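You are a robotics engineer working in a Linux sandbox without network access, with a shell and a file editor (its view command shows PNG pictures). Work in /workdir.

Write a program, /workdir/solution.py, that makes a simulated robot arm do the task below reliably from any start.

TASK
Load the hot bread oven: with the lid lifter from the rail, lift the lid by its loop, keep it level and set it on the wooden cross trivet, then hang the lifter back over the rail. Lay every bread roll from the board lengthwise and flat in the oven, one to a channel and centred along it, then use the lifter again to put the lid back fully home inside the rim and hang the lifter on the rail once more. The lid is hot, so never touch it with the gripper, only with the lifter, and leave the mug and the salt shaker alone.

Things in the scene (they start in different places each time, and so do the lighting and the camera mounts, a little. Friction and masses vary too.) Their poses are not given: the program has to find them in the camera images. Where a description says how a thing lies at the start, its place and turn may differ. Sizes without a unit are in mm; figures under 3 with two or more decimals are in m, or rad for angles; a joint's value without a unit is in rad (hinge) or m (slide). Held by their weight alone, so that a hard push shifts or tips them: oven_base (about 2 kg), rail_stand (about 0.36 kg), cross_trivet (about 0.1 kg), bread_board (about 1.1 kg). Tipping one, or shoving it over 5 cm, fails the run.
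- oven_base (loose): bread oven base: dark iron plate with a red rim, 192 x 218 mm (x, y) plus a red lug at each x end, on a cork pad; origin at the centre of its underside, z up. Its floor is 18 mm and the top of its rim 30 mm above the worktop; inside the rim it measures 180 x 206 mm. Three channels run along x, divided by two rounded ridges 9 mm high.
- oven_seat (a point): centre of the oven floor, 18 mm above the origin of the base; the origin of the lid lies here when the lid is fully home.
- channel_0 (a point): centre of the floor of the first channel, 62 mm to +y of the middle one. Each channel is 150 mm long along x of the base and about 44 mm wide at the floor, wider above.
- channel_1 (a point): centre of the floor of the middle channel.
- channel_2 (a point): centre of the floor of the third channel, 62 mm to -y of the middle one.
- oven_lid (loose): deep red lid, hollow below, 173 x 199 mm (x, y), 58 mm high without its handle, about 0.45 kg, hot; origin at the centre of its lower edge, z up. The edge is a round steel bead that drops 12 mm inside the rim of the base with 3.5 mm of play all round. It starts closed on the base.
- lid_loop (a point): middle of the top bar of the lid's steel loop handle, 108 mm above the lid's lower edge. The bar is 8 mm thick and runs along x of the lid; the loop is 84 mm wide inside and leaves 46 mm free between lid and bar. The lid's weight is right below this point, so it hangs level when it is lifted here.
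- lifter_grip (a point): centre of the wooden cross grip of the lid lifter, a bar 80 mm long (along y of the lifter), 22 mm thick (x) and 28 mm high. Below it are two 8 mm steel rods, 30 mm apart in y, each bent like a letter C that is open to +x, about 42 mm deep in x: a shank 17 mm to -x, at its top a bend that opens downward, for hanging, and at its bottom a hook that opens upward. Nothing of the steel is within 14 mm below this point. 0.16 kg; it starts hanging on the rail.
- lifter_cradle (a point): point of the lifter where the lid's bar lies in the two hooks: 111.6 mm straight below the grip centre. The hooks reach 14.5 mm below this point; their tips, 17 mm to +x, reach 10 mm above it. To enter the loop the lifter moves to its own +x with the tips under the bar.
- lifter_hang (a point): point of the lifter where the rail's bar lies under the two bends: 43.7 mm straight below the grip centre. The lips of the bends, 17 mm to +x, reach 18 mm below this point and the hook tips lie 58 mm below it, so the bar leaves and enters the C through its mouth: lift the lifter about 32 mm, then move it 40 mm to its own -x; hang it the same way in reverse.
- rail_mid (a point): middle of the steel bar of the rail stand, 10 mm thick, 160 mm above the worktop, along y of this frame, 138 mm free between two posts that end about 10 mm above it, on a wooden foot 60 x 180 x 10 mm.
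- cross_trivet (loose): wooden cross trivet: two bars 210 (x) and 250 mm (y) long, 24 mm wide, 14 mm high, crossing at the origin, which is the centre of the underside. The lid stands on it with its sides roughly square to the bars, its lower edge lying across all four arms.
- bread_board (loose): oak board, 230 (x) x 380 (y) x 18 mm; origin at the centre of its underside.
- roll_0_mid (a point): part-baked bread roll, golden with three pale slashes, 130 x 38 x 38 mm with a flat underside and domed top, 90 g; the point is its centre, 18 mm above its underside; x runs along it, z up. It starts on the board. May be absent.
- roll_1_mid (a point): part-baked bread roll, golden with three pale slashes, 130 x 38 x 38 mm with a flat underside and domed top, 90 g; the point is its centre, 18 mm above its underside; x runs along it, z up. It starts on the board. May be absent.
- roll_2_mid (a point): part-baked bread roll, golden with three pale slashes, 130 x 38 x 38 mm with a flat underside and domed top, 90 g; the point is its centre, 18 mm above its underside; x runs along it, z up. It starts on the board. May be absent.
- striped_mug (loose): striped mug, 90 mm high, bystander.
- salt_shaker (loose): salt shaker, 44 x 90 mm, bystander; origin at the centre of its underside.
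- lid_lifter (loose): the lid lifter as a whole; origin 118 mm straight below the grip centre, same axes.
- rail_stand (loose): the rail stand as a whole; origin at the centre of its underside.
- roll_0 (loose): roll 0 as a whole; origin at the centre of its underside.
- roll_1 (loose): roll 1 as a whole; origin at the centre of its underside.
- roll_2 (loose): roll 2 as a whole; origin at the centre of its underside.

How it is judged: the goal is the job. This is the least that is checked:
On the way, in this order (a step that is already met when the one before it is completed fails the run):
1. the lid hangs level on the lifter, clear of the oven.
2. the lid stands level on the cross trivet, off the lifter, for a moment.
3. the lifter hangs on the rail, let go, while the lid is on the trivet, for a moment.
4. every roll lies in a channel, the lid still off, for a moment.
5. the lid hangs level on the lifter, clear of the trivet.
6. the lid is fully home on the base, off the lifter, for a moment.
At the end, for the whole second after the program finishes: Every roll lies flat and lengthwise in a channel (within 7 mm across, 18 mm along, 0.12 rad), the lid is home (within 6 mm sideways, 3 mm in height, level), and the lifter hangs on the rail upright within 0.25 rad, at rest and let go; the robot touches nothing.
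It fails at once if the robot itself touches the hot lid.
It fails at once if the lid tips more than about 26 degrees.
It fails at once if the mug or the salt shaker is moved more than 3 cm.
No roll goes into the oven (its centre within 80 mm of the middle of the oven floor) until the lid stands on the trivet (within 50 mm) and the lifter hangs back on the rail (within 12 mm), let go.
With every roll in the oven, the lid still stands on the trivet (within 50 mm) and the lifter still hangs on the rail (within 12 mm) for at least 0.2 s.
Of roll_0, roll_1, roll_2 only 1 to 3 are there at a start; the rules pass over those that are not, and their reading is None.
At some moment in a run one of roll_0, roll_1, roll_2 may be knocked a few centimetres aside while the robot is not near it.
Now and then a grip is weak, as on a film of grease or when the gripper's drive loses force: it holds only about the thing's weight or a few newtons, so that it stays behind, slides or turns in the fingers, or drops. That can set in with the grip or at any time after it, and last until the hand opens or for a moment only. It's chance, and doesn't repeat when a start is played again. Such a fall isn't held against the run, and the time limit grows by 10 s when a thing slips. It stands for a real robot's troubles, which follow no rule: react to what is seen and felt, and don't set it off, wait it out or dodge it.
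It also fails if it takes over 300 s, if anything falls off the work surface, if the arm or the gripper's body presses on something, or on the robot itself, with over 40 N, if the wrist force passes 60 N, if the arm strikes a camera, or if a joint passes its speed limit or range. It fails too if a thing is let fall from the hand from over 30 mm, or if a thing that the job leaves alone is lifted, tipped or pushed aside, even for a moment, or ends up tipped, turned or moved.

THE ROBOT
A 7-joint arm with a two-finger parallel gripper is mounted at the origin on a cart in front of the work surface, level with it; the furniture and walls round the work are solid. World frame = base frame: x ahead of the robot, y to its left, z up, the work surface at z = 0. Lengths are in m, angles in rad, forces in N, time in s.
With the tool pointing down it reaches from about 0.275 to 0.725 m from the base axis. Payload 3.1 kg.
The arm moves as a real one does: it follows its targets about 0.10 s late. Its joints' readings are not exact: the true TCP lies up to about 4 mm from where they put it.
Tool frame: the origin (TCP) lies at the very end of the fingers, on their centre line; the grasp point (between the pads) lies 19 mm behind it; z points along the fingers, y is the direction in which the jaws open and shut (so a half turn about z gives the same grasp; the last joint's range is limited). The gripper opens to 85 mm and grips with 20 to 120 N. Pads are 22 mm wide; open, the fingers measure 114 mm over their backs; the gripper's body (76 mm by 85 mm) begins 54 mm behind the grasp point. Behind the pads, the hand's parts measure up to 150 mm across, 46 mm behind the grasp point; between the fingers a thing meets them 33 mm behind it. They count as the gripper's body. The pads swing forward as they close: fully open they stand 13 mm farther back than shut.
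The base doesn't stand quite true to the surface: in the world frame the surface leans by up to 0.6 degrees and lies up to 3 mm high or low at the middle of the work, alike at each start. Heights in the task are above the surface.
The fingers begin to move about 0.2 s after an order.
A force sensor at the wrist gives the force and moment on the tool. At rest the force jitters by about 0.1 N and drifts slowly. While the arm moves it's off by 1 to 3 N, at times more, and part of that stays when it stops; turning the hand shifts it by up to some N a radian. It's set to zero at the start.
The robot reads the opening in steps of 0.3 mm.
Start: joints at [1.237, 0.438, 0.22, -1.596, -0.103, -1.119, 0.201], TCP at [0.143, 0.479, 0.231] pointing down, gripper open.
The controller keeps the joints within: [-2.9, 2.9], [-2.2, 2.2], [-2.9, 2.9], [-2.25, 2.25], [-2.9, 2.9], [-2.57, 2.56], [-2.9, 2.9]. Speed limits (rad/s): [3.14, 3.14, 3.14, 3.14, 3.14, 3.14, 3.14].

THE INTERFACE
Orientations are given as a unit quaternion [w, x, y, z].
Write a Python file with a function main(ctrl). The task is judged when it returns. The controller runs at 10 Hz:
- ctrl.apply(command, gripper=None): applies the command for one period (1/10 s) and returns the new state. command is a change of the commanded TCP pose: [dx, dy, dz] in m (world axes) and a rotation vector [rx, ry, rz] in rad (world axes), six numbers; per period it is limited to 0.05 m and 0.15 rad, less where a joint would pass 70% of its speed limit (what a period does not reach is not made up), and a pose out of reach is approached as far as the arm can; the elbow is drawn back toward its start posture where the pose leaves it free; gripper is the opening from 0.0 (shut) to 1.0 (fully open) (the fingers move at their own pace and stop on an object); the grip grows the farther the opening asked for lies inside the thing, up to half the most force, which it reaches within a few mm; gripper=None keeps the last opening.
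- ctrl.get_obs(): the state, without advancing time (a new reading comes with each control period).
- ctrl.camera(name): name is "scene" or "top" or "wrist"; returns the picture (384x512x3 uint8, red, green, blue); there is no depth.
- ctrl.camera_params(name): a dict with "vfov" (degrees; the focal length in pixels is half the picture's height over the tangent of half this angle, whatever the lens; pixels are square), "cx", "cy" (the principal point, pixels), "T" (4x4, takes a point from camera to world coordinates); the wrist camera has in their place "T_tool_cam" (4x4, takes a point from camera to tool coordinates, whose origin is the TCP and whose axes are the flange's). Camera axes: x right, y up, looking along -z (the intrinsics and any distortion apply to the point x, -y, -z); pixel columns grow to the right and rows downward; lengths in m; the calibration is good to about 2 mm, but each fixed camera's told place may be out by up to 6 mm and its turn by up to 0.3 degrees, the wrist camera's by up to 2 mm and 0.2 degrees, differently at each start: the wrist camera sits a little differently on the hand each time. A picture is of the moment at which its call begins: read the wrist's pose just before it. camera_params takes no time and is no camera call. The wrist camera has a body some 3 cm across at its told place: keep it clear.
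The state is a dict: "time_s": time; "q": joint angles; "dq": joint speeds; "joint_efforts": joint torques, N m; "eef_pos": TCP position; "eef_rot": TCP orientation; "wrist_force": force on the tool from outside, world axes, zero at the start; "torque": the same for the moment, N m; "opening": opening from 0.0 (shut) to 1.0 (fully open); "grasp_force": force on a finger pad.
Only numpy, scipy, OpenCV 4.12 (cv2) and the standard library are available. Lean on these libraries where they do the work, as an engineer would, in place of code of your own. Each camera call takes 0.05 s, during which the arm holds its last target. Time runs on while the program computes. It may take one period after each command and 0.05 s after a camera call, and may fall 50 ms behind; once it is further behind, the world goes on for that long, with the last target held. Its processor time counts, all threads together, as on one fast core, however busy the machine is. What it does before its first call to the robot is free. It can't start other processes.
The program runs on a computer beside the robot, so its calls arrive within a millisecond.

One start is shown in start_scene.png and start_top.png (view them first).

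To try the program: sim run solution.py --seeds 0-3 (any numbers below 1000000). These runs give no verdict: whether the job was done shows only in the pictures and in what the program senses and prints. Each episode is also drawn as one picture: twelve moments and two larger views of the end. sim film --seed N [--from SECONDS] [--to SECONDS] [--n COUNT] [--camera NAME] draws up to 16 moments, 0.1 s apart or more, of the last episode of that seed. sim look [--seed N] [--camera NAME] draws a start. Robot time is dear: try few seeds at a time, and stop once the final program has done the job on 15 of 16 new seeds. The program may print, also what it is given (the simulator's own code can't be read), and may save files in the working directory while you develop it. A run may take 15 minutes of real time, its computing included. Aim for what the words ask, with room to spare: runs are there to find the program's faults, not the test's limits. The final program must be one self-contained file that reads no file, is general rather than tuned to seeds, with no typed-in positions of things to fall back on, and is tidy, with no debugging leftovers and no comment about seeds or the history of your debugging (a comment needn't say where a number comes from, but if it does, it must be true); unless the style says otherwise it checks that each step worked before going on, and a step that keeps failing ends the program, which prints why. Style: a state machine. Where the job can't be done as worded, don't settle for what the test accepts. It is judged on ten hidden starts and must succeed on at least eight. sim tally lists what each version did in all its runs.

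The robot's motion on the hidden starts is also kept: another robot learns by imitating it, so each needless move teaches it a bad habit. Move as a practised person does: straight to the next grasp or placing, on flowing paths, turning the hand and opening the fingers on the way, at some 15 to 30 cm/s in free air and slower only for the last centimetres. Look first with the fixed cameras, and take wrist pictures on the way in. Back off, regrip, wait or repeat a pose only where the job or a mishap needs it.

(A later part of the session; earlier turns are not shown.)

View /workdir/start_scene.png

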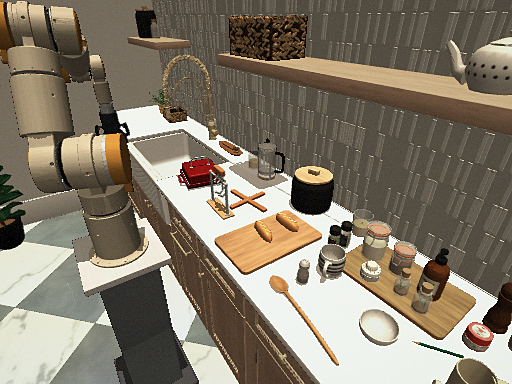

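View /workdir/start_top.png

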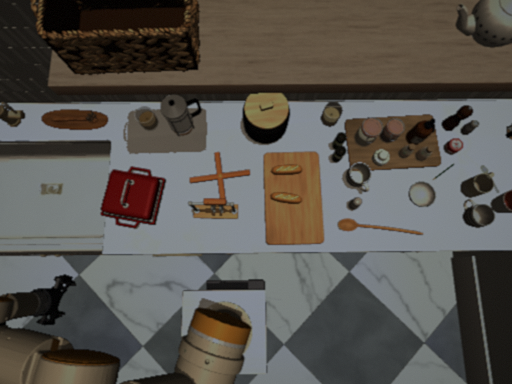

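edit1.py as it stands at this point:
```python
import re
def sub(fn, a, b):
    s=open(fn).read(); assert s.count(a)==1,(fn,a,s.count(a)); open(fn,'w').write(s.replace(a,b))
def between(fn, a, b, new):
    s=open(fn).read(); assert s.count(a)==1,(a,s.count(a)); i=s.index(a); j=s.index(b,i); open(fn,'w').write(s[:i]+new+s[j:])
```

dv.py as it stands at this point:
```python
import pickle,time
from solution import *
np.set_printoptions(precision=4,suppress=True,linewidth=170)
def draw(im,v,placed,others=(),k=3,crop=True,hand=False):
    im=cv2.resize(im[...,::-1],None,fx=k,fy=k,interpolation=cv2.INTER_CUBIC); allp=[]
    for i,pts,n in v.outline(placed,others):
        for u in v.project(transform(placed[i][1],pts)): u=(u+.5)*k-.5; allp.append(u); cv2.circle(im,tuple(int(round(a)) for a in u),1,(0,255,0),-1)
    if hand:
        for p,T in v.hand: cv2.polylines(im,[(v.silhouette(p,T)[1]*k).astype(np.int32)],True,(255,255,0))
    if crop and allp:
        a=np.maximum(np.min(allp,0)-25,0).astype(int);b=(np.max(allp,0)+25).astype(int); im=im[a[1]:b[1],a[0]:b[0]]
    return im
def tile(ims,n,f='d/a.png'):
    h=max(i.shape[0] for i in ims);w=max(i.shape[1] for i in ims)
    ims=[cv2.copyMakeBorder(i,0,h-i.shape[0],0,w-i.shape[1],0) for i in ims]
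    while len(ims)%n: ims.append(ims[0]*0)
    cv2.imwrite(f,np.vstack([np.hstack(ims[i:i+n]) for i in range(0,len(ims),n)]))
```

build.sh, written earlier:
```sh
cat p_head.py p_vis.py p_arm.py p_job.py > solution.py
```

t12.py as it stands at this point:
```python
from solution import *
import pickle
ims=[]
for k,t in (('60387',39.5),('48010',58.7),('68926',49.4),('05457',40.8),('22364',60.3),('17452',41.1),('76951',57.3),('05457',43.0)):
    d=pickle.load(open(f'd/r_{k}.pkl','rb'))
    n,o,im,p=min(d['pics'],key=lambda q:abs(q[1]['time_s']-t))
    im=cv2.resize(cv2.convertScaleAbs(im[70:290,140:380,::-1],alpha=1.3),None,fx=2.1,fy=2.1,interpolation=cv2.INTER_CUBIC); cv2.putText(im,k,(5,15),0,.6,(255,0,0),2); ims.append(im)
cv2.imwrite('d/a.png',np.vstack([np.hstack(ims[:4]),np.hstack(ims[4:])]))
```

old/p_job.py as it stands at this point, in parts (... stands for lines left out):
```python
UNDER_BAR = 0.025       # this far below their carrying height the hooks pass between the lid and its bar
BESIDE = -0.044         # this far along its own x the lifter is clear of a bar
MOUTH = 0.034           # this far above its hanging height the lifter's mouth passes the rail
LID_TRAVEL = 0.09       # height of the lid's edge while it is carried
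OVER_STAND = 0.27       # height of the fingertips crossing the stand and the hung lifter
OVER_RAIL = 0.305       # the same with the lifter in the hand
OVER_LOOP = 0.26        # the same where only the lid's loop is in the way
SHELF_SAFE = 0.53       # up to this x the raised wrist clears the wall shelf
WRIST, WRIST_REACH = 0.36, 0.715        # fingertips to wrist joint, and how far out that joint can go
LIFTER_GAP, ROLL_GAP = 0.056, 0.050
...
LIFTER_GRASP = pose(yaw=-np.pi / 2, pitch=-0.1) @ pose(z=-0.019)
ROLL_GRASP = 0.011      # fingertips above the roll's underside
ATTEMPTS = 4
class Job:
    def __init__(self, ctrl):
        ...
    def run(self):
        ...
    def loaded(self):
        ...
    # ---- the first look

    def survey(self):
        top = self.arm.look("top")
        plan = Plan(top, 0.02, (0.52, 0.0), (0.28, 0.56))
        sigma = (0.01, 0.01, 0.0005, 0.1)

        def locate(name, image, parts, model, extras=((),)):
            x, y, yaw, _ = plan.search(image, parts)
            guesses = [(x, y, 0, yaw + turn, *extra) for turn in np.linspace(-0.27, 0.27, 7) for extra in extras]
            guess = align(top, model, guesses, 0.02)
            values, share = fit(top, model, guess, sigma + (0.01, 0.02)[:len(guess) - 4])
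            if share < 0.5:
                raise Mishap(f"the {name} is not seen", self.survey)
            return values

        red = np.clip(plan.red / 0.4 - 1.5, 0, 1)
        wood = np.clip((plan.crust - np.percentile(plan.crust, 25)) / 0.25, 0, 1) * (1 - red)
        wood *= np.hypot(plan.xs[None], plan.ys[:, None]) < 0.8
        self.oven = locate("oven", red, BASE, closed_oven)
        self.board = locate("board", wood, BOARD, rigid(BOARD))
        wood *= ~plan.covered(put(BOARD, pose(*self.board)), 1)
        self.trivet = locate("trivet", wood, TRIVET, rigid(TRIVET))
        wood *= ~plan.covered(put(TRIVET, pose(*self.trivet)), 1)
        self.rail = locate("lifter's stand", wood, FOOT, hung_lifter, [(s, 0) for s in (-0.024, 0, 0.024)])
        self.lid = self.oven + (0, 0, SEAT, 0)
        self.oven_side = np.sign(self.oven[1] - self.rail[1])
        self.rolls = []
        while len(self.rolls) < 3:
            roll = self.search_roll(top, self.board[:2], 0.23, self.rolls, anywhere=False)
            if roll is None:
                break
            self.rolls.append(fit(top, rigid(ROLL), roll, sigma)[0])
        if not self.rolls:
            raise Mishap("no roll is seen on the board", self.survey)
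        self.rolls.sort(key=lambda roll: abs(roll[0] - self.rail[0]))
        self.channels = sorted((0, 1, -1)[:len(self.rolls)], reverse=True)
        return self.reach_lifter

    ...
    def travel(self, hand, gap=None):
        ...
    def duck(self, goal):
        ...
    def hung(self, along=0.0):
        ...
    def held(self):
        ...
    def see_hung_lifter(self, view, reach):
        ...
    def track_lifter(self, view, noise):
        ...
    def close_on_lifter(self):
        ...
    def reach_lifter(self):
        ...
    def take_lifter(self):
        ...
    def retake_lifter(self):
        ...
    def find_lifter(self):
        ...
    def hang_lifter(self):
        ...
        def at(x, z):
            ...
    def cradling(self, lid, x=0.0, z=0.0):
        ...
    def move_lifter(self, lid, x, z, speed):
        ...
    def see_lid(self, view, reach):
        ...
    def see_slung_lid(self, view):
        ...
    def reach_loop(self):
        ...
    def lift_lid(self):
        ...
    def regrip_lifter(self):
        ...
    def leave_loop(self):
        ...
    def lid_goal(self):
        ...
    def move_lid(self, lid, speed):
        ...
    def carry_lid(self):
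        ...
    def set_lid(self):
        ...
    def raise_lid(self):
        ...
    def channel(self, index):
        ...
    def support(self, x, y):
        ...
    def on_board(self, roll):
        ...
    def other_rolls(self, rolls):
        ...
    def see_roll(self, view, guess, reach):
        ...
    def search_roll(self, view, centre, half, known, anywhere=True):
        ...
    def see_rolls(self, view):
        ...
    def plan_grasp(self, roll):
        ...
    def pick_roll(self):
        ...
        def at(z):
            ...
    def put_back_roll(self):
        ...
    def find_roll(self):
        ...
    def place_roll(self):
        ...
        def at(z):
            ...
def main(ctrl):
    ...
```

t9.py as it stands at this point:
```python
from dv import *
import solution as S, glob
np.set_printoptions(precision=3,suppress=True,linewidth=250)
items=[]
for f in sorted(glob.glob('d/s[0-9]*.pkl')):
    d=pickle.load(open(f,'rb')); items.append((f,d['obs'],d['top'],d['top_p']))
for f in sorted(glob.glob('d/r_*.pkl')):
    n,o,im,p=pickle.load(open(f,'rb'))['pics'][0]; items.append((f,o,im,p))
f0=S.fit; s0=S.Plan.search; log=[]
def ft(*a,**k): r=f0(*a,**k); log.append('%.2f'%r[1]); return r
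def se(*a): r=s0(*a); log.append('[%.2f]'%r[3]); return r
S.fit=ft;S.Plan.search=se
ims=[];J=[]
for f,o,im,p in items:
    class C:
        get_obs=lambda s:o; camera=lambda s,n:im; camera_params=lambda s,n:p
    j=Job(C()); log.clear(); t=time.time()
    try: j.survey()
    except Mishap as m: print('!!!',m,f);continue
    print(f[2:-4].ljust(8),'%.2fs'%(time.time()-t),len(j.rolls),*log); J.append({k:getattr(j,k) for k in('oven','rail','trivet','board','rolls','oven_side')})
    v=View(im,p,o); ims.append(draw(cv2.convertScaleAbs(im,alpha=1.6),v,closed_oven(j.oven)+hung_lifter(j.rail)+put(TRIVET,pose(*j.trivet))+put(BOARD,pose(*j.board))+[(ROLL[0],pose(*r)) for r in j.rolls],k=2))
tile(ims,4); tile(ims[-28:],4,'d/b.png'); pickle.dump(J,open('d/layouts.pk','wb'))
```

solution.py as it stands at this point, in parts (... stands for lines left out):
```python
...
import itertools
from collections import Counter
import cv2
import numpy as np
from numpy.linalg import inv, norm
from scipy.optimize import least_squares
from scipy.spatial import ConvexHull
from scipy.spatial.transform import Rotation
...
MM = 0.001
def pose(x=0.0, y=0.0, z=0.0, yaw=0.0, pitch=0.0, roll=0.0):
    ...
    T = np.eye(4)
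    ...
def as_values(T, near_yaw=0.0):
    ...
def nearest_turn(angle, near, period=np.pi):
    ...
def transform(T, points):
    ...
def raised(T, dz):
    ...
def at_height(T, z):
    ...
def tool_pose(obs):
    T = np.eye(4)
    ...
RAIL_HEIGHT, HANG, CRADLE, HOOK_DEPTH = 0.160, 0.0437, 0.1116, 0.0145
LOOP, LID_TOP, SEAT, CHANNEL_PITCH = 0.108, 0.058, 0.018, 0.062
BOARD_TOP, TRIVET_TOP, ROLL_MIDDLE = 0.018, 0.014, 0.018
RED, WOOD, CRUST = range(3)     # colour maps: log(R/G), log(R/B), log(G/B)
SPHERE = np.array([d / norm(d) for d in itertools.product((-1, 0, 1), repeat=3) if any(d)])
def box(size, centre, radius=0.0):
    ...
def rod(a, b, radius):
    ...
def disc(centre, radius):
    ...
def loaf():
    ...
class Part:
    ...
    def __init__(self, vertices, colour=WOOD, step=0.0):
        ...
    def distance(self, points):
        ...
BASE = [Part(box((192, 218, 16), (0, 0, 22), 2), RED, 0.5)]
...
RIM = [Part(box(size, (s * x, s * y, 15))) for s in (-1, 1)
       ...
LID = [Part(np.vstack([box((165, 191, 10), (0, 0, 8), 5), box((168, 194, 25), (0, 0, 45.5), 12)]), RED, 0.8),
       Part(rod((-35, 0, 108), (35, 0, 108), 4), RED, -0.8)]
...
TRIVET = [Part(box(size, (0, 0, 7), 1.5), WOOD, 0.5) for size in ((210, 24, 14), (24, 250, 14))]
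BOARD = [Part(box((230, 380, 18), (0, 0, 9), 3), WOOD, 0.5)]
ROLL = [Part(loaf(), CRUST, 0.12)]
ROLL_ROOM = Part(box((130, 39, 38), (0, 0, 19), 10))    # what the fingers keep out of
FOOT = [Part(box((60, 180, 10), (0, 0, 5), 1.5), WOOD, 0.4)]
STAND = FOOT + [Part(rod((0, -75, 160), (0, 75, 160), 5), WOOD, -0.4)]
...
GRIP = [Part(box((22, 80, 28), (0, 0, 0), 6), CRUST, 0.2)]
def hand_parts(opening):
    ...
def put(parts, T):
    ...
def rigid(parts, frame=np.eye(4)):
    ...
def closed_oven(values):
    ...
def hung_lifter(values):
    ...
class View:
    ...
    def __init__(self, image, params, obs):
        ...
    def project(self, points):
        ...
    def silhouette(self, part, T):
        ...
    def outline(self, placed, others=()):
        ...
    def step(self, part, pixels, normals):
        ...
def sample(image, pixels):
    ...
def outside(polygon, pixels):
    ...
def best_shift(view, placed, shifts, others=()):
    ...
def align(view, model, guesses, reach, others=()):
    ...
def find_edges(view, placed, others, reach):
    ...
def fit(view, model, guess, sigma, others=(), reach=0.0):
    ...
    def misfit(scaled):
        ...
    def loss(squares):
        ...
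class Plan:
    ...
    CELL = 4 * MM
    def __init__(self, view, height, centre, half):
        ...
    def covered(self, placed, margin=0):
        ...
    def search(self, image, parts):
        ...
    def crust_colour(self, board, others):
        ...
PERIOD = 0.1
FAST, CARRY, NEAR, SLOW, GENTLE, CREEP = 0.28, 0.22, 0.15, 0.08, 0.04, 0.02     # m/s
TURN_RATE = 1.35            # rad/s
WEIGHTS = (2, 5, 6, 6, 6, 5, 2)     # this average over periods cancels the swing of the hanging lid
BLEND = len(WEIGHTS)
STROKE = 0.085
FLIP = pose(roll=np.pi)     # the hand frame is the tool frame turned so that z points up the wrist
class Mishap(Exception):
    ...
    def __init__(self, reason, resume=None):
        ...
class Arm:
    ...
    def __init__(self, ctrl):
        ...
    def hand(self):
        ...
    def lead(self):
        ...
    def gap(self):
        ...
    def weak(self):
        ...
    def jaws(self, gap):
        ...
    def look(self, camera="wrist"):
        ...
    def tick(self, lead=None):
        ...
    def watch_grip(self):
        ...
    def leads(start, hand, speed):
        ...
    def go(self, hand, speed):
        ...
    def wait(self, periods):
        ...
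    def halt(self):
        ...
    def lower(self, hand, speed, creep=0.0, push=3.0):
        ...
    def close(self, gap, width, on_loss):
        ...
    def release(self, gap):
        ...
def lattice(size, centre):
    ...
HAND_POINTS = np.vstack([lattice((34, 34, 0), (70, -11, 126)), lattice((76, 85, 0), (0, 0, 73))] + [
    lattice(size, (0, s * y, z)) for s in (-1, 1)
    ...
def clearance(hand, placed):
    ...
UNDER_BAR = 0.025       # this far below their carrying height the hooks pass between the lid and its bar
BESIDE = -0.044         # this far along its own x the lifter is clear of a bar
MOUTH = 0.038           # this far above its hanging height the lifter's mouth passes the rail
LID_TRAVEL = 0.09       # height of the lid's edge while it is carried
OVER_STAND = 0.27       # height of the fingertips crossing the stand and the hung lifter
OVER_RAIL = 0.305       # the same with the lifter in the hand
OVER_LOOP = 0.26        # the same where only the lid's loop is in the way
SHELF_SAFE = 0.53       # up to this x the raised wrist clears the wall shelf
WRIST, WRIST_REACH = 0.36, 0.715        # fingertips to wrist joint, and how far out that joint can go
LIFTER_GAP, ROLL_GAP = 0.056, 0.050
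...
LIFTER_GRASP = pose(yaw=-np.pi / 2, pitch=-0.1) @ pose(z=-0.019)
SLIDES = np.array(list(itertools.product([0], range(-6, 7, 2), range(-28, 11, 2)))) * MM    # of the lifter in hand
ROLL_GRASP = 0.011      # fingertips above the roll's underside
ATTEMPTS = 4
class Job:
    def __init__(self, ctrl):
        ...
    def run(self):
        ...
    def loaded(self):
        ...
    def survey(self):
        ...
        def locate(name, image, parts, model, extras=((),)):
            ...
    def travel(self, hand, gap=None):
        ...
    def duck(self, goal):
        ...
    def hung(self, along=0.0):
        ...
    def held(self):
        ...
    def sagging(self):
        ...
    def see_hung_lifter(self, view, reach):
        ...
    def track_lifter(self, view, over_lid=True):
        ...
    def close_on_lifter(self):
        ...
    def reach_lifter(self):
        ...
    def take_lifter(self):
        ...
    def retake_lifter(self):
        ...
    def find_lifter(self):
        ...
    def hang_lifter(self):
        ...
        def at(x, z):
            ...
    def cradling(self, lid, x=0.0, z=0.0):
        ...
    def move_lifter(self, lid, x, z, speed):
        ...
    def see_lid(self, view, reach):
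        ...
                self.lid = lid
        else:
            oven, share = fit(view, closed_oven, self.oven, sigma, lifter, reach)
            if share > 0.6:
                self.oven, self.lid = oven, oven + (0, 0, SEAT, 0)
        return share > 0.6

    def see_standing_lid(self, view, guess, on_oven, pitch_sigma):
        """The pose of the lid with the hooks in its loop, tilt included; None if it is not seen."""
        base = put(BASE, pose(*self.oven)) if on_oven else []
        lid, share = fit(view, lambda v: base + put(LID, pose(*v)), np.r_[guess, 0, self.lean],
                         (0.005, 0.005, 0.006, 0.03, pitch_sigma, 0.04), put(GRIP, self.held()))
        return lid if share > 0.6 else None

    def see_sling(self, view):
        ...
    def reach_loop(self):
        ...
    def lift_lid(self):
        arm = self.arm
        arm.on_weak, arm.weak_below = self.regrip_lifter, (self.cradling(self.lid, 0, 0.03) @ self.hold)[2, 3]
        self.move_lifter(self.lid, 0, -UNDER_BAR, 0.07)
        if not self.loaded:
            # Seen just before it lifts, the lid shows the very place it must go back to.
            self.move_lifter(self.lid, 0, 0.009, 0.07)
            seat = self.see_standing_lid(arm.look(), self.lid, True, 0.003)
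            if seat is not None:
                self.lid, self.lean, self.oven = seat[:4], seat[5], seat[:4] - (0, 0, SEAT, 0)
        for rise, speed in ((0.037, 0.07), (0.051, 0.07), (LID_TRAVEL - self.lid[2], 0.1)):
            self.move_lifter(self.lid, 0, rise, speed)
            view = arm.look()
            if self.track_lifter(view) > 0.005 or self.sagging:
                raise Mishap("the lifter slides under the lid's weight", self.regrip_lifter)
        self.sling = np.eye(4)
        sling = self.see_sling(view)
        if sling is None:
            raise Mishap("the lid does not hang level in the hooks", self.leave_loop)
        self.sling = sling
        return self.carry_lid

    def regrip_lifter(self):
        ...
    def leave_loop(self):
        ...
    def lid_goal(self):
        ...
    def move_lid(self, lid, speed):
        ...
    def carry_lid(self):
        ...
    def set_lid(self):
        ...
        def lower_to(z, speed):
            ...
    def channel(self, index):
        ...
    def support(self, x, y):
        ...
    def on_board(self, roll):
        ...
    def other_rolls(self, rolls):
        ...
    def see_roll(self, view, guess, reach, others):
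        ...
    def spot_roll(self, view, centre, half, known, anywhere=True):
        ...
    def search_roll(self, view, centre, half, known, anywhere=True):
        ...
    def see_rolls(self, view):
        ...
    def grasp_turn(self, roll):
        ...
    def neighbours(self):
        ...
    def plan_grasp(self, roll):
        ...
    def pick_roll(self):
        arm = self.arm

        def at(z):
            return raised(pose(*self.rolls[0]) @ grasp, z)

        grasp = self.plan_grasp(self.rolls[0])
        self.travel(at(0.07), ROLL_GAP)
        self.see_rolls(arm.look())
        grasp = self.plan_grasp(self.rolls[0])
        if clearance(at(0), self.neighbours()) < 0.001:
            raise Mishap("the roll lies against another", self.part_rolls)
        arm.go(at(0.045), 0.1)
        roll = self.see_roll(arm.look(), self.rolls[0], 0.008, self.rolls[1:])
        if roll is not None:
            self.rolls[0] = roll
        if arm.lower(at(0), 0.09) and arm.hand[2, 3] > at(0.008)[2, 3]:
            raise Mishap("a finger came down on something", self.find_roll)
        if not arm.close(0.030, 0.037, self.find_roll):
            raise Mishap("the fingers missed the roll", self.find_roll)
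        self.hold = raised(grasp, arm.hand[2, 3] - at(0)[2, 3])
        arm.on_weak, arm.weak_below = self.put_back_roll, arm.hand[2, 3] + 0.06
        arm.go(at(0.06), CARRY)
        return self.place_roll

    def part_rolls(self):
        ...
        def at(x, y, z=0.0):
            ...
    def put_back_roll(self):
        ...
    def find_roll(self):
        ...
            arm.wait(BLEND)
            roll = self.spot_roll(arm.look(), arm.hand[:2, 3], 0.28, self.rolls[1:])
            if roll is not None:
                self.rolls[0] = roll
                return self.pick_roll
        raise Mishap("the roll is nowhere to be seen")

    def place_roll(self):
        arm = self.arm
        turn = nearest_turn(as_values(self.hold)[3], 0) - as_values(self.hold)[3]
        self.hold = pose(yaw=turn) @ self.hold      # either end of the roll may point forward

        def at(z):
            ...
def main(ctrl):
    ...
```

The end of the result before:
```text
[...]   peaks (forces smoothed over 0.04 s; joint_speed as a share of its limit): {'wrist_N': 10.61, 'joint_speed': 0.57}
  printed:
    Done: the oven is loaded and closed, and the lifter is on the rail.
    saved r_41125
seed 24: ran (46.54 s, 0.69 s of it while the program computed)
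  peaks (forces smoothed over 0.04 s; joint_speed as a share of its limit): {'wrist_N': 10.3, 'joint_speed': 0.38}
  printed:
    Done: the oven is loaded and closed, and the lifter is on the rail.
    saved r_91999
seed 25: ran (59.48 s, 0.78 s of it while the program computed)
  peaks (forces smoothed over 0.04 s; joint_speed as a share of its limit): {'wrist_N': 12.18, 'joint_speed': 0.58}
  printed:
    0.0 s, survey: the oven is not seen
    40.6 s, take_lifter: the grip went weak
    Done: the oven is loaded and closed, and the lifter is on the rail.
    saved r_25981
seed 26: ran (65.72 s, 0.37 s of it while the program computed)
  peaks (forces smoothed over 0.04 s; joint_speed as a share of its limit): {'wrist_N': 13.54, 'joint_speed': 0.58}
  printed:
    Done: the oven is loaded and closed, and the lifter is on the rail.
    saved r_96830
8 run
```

```bash
cd /workdir && cat > audit.py <<'EOF'
import sys,pickle,collections
from solution import *
np.set_printoptions(precision=1,suppress=True,linewidth=250)
ims=[]
for k in sys.argv[1:]:
    d=pickle.load(open(f'd/r_{k}.pkl','rb')); F=[n for n in d['notes'] if n[0]=='fit']
    by=collections.OrderedDict()
    for n in F: by.setdefault(n[3]+str(len(n[5])),[]).append(n[6][1])
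    print(k,' | '.join(a.replace('see_','')+' '+''.join(str(min(9,int(x*10))) for x in v) for a,v in by.items()))
    st=[n for n in F if n[3]=='see_standing_lid']; L=[(o['time_s'],o['eef_pos'][2],o['wrist_force'][2]) for _,_,o in d['log']]
    print('    lid home err',(st[-1][6][0]-st[0][6][0])*1e3,' trivet err',(st[1][6][0]-st[1][5])[:3]*1e3,'rolls',*[n[6][0]*1e3 for n in F if n[3]=='place_roll' and len(n[5])==4 and not n[5].any()])
    print('    lift',' '.join('%.0f:%.1f'%(z*1e3,f) for t,z,f in L if st[0][1]<t<st[0][1]+.55),' down',' '.join('%.0f:%.1f'%(z*1e3,f) for t,z,f in L if st[-1][1]-.65<t<st[-1][1]+.05))
    f=np.array([norm(o['wrist_force']) for _,_,o in d['log']]); G=[n for n in d['notes'] if n[0]=='go']
    print('    peaks',[('%.1f'%L[i][0],round(f[i]),[g for g in G if g[1]<L[i][0]][-1][2]) for i in range(1,len(f)-1) if f[i]>8.5 and f[i]>=max(f[i-1],f[i+1])])
    im=d['pics'][st[-1][2]][2]; a=cv2.resize(im[70:290,140:380,::-1],(320,293))
    pr=[n for n in F if n[3]=='place_roll'][-1]; b=cv2.resize(d['pics'][pr[2]][2][...,::-1],(390,293))
    c=cv2.resize(d['pics'][-2][2][...,::-1],(390,293))
    im=np.hstack([b,a,c]); cv2.putText(im,k,(5,18),0,.7,(255,80,0),2); ims.append(im)
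if len(ims)%2: ims.append(ims[0]*0)
cv2.imwrite('d/a.png',np.vstack([np.hstack(ims[i:i+2]) for i in range(0,len(ims),2)]))
EOF
python3 audit.py 22364 72285 98446 32332 41125 91999 25981 96830; python3 show.py r_25981 f 0 3
```

View /workdir/d/a.png

```text
22364 locate4 999 | locate6 7 | survey4 988 | hung_lifter6 788578 | hung_lifter1 097588 | reach_lifter4 9 | track_lifter6 5999999459999996 | lid4 7888 | standing_lid6 999 | sling6 9999 | rolls4 889 | roll4 9808987999 | place_roll5 898 | place_roll4 686989
    lid home err [-0.9  0.1 -0.4  3.3  6.  -2.7]  trivet err [-0.5 -0.2  0.5] rolls [-2.5 -0.2  3.2  0.6] [-2.1  0.1  3.4  7.3] [ -1.6  -0.5   3.9 -17.1]
    lift 203:-1.7 207:-1.9 214:-4.0 222:-6.0  down 236:-5.3 231:-5.3 227:-5.4 223:-4.7 219:-5.4 215:-1.8 211:-1.9
    peaks []
72285 locate4 799 | locate6 7 | survey4 9 | hung_lifter6 878777 | hung_lifter1 078777 | reach_lifter4 9 | track_lifter6 7999999679999996 | lid4 9999 | standing_lid6 999 | sling6 9999 | rolls4 9 | roll4 99 | place_roll5 8 | place_roll4 99
    lid home err [0.  0.2 0.9 2.8 9.4 0.2]  trivet err [-0.5  0.5  2. ] rolls [-1.2 -0.2  1.3  1.5]
    lift 208:-1.4 212:-2.2 219:-6.4 227:-6.8  down 236:-6.2 232:-6.6 228:-6.3 224:-6.4 220:-6.3 216:-0.7 212:-1.8
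    peaks []
98446 locate4 999 | locate6 8 | survey4 88 | hung_lifter6 778788 | hung_lifter1 089999 | reach_lifter4 9 | track_lifter6 9999999989999997 | lid4 9999 | standing_lid6 999 | sling6 9999 | rolls4 99 | roll4 99989 | place_roll5 99 | place_roll4 9999
    lid home err [-0.8 -0.2  0.2 -4.1  1.2 -0.4]  trivet err [-0.2  0.7 -0.3] rolls [-0.6 -1.7  2.8  1.8] [-1.  -1.4  2.5  1.9]
    lift 204:-2.0 210:-2.2 220:-8.2 228:-7.0  down 238:-6.5 234:-6.8 230:-6.0 226:-5.0 222:-6.3 219:-1.1 214:-1.6
    peaks [('9.5', 9, 'move_lifter'), ('22.0', 9, 'pick_roll')]
32332 locate4 799 | locate6 8 | survey4 8 | hung_lifter6 788788 | hung_lifter1 199899 | reach_lifter4 9 | track_lifter6 9999999989999998 | lid4 9999 | standing_lid6 999 | sling6 9999 | rolls4 9 | roll4 99 | place_roll5 8 | place_roll4 99
    lid home err [ 0.3  0.1  0.4  0.5  5.7 -0.9]  trivet err [-0.4  0.7  1.1] rolls [-0.8 -0.1  2.4  3.6]
    lift 207:-1.7 210:-2.1 218:-5.2 226:-6.5  down 235:-6.1 231:-5.9 227:-6.2 223:-6.1 219:-5.8 215:-1.5 211:-1.3
    peaks []
41125 locate4 999 | locate6 7 | survey4 99 | hung_lifter6 778788 | hung_lifter1 288888 | reach_lifter4 9 | track_lifter6 9999999689999997 | lid4 9999 | standing_lid6 999 | sling6 9999 | rolls4 99 | roll4 98999 | place_roll5 88 | place_roll4 9999
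    lid home err [ 0.1 -0.9  1.2 -2.2  3.7 -2.6]  trivet err [-0.5 -0.5  0.2] rolls [-0.3 -1.2  3.  -2.4] [-0.8 -1.   2.5  1.1]
    lift 206:-2.4 213:-1.9 221:-7.9 229:-6.6  down 241:-6.7 236:-6.6 232:-6.0 228:-6.4 224:-5.2 220:-1.1 216:-1.2
    peaks []
91999 locate4 999 | locate6 8 | survey4 8 | hung_lifter6 799878 | hung_lifter1 399989 | reach_lifter4 9 | track_lifter6 8999999799999997 | lid4 9999 | standing_lid6 999 | sling6 9999 | rolls4 9 | roll4 99 | place_roll5 8 | place_roll4 99
    lid home err [-0.6 -0.2  0.4  3.7  6.8 -1.2]  trivet err [-0.5  0.4 -0.4] rolls [-0.8 -0.1  1.4  3.6]
    lift 206:-1.6 210:-2.1 218:-7.6 225:-5.5  down 236:-5.4 232:-5.5 228:-5.4 224:-5.6 219:-5.0 215:-1.1 211:-1.4
    peaks []
25981 locate4 3899 | locate6 6 | survey4 99 | hung_lifter6 778788 | hung_lifter1 077889 | reach_lifter4 9 | track_lifter6 9999999999999999 | lid4 9999 | standing_lid6 999 | sling6 9999 | rolls4 99 | roll4 98999 | place_roll5 98 | place_roll4 9999
    lid home err [ 0.1 -0.8  0.6 -0.4  3.2 -1.5]  trivet err [-0.4 -0.3  0.7] rolls [-2.2  0.4  2.5  2.7] [-2.6  1.5  2.6  7.7]
    lift 207:-1.9 214:-1.9 222:-6.2 229:-5.0  down 239:-5.4 235:-5.3 231:-5.7 227:-5.6 223:-4.2 219:-1.2 215:-1.7
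    peaks [('32.0', 11, 'pick_roll')]
96830 locate4 999 | locate6 8 | survey4 998 | hung_lifter6 788688 | hung_lifter1 099989 | reach_lifter4 9 | track_lifter6 9999999889999997 | lid4 6989 | standing_lid6 999 | sling6 9999 | rolls4 999 | roll4 989997999 | place_roll5 888 | place_roll4 695979
    lid home err [-0.5 -0.7 -0.3  1.   1.3 -2.5]  trivet err [-0.5 -0.6 -0.3] rolls [-0.9  1.   5.1  9.3] [-1.5  0.9  4.6  0.1] [-1.4  1.6  4.   4.2]
    lift 203:-2.2 210:-1.5 218:-5.0 225:-7.0  down 240:-6.7 236:-6.5 231:-7.0 227:-6.7 223:-6.4 219:-1.3 215:-2.1
    peaks []
  0.0 p0 locate:563 [ 0.4756  0.2622 -0.     -1.6267] d [ 1.6  0.2 -0.  34.1] 0.36
  0.2 p1 locate:563 [ 0.4615  0.251  -0.     -0.0468] d [-0.5 -1.  -0.  43.2] 0.87
  0.2 p1 locate:563 [ 0.5094 -0.2692 -0.0002 -1.5008] d [-0.6  0.8 -0.2 29.1] 0.93
  0.2 p1 locate:563 [ 0.61    0.0081 -0.     -0.0342] d [ -2.    0.1  -0.  -34.2] 0.93
  0.2 p1 locate:563 [ 0.4772 -0.0263 -0.      0.0216 -0.0148 -0.0054] d [-0.8 -2.3 -0.  21.6  9.2 -5.4] 0.69
  0.2 p1 survey:584 [ 0.3884 -0.2678  0.0178 -1.4235] d [ 1.  -0.6 -0.  16.4] 0.97
  0.2 p1 survey:584 [ 0.5146 -0.2792  0.0178  1.4782] d [-0.9  0.  -0.  38.3] 0.97
  3.0 p2 see_hung_lifter:638 [ 0.4854 -0.0224 -0.      0.0279 -0.0148 -0.0054] d [ 8.2  3.9 -0.   6.2  0.   0. ] 0.73
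  3.0 p2 see_hung_lifter:639 [0.] d [0.] 0.0
```

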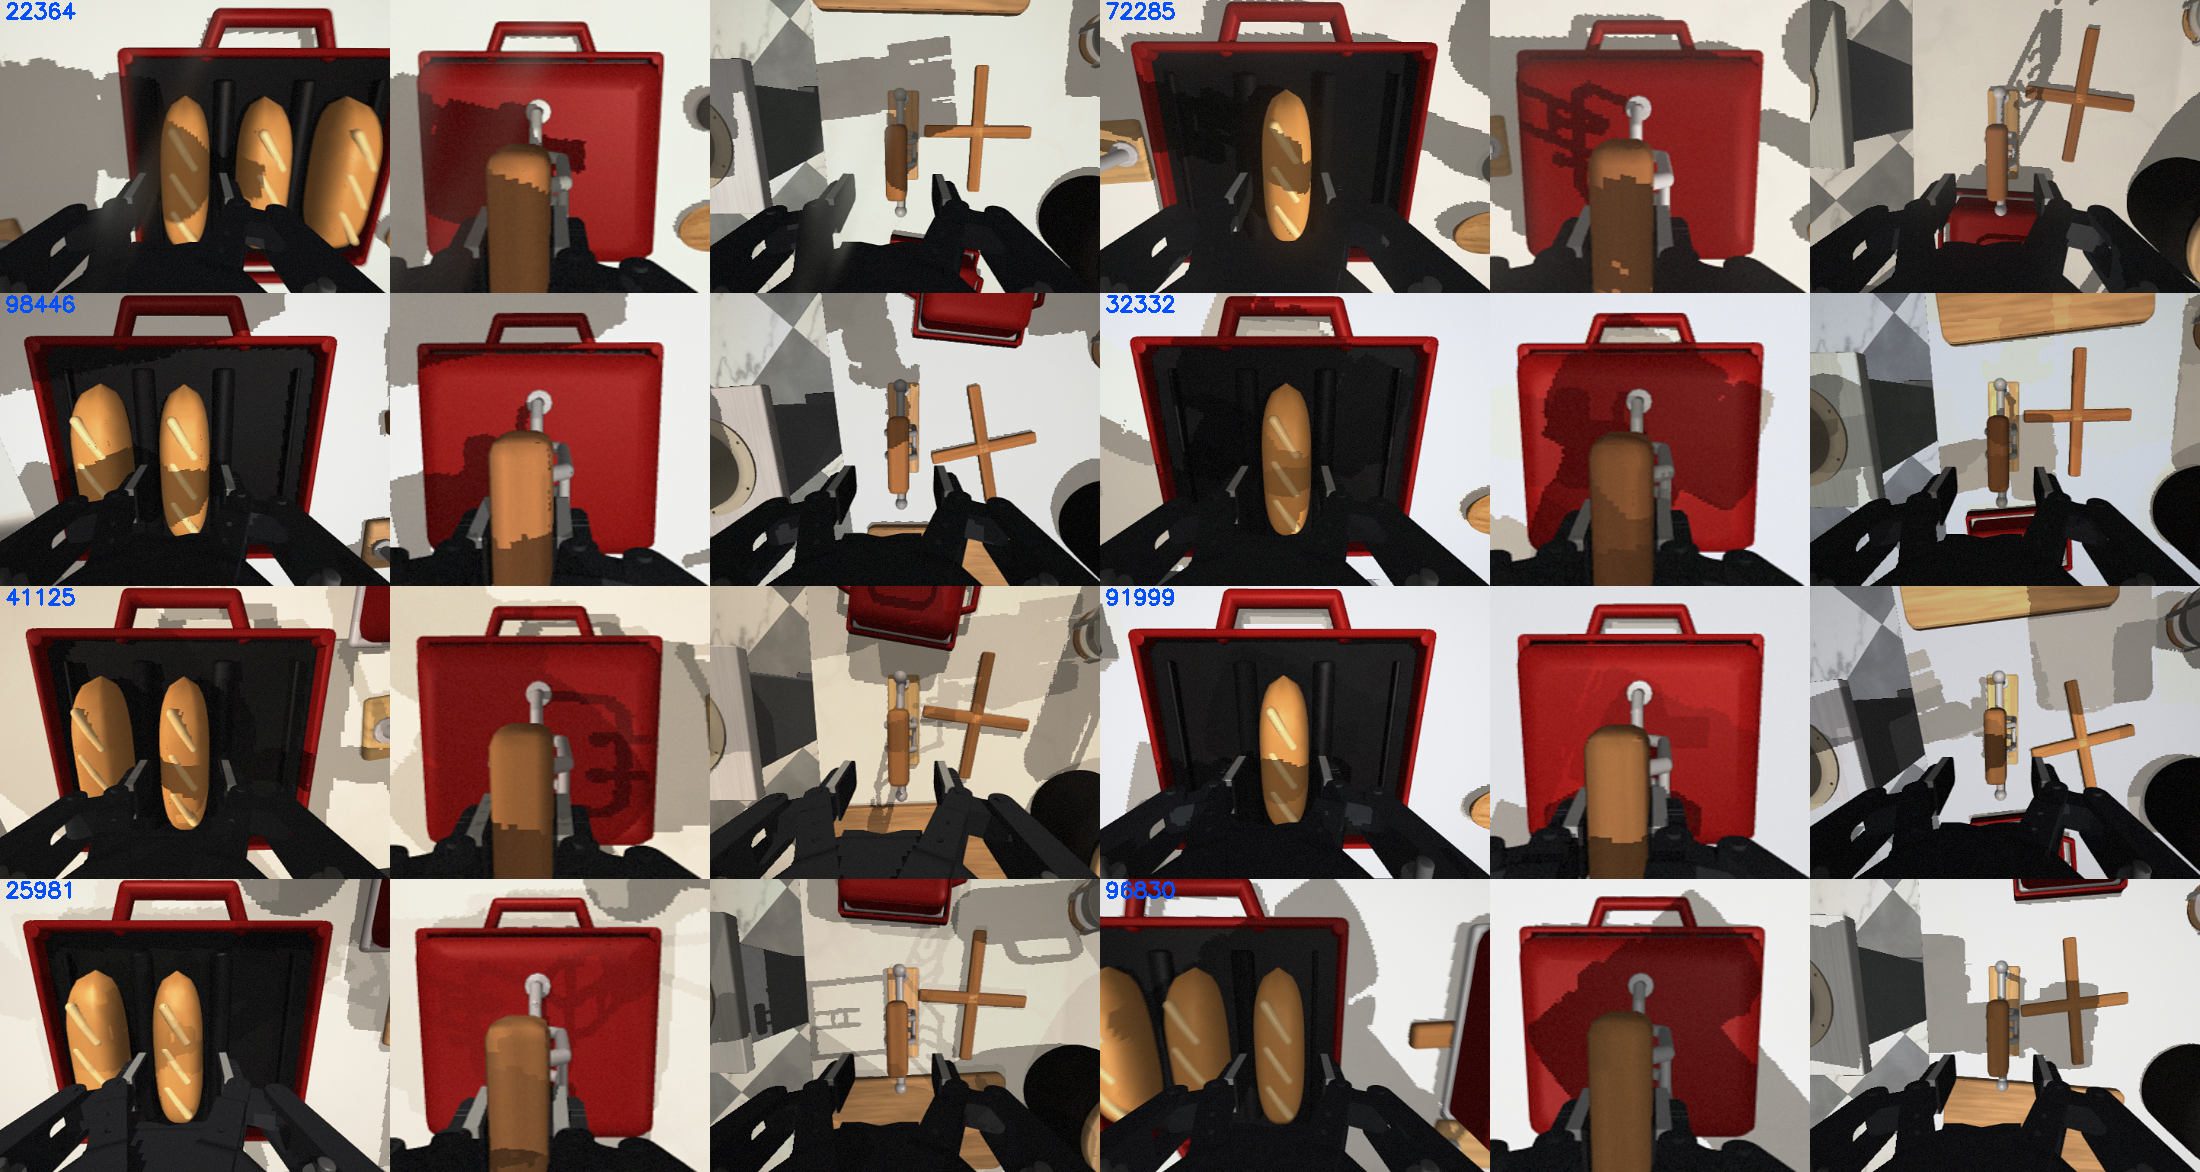

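```bash
cd /workdir && cat > e5.py <<'EOF'
from edit1 import *
J='p_job.py'
sub(J,'''        def locate(name, image, parts, model, extras=((),)):
            x, y, yaw, _ = plan.search(image, parts)
            guesses = [(x, y, 0, yaw + turn, *extra) for turn in np.linspace(-0.27, 0.27, 7) for extra in extras]
''','''        def locate(name, image, parts, model, extras=((),), alike=np.pi):
            """Find a thing whose footprint looks much the same when it is turned by `alike`."""
            x, y, yaw, _ = plan.search(image, parts)
            yaws = nearest_turn(yaw + np.arange(0, np.pi, alike), 0)[:, None] + np.linspace(-0.27, 0.27, 7)
            guesses = [(x, y, 0, turn, *extra) for turn in yaws.ravel() for extra in extras]
''')
sub(J,'locate("oven", red, BASE, closed_oven)','locate("oven", red, BASE, closed_oven, alike=np.pi / 2)')
sub(J,'locate("trivet", wood, TRIVET, rigid(TRIVET))','locate("trivet", wood, TRIVET, rigid(TRIVET), alike=np.pi / 2)')
EOF
python3 e5.py; sh build.sh; python3 t9.py | awk '{print $1,$2,$3,$4,$5,$7,$9,$10,$11,$12,$13,$14,$15,$16,$17}' | sort -k5 | head -12; python3 - <<'EOF'
from dv import *
import pickle
from solution import *
ims=[]
for k in ('72285','32332','25981'):
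    d=pickle.load(open(f'd/r_{k}.pkl','rb')); n,o,im,p=d['pics'][0]
    class C:
        get_obs=lambda s:o; camera=lambda s,n:im; camera_params=lambda s,n:p
    j=Job(C()); j.survey(); v=View(im,p,o); print(j.oven,[n[6][0][:4] for n in d['notes'] if n[0]=='fit' and n[3]=='see_standing_lid'][0])
    ims.append(draw(cv2.convertScaleAbs(im,alpha=1.6),v,closed_oven(j.oven)+hung_lifter(j.rail)+put(TRIVET,pose(*j.trivet)),k=2))
tile(ims,2)
J=pickle.load(open('d/layouts.pk','rb'))
for k in ('oven','trivet','rail','board'):
    a=np.array([j[k][:4] for j in J]); a[:,1]=abs(a[:,1]); print(k,a.min(0).round(3),a.max(0).round(3))
EOF
```

View /workdir/d/a.png

```text
r_72285 0.72s 1 [0.63] 0.70 0.95 0.99 [0.50] 0.77 [0.71] 0.93 [0.04]   
s21799 0.59s 3 [0.74] 0.73 0.95 0.95 [0.58] 0.73 [0.68] 0.97 [0.67] 1.00 [0.67] 0.93
s18488 0.74s 2 [0.71] 0.74 0.95 0.98 [0.60] 0.82 [0.62] 0.96 [0.60] 0.97 [0.04] 
s11672 0.68s 1 [0.74] 0.76 0.95 0.94 [0.61] 0.78 [0.69] 0.97 [0.06]   
s90646 0.57s 2 [0.73] 0.77 0.93 0.92 [0.59] 0.79 [0.72] 0.97 [0.72] 1.00 [0.03] 
r_32332 0.55s 1 [0.72] 0.77 0.94 0.98 [0.69] 0.83 [0.61] 0.89 [0.05]   
s73976 0.56s 3 [0.72] 0.79 0.94 0.97 [0.59] 0.79 [0.72] 0.97 [0.71] 0.97 [0.70] 1.00
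s5300 0.56s 3 [0.70] 0.79 0.95 0.98 [0.52] 0.83 [0.61] 0.97 [0.60] 1.00 [0.59] 0.97
r_17040 0.55s 2 [0.70] 0.82 0.92 0.95 [0.55] 0.75 [0.65] 1.00 [0.63] 1.00 [0.08] 
s58019 0.52s 1 [0.72] 0.83 0.94 0.95 [0.63] 0.83 [0.67] 0.89 [0.06]   
s70979 0.52s 1 [0.74] 0.86 0.95 0.94 [0.57] 0.77 [0.71] 0.93 [0.07]   
s70988 0.55s 2 [0.59] 0.87 0.96 0.98 [0.61] 0.73 [0.54] 0.97 [0.50] 0.97 [0.04] 
[ 0.4697 -0.2889 -0.      0.014 ] [ 0.476  -0.284   0.0203  0.0143]
[ 0.4412 -0.2726 -0.      0.0608] [ 0.4479 -0.2727  0.0186  0.0666]
[ 0.4615  0.251  -0.     -0.0481] [ 0.469   0.259   0.0224 -0.0482]
oven [ 0.415  0.221 -0.    -0.197] [ 0.567  0.365 -0.     0.178]
trivet [ 0.557  0.001 -0.    -0.159] [ 0.632  0.08  -0.     0.147]
rail [ 0.42   0.002 -0.    -0.107] [ 0.484  0.077 -0.     0.124]
board [ 0.475  0.244 -0.    -1.639] [ 0.572  0.352 -0.     1.503]
```

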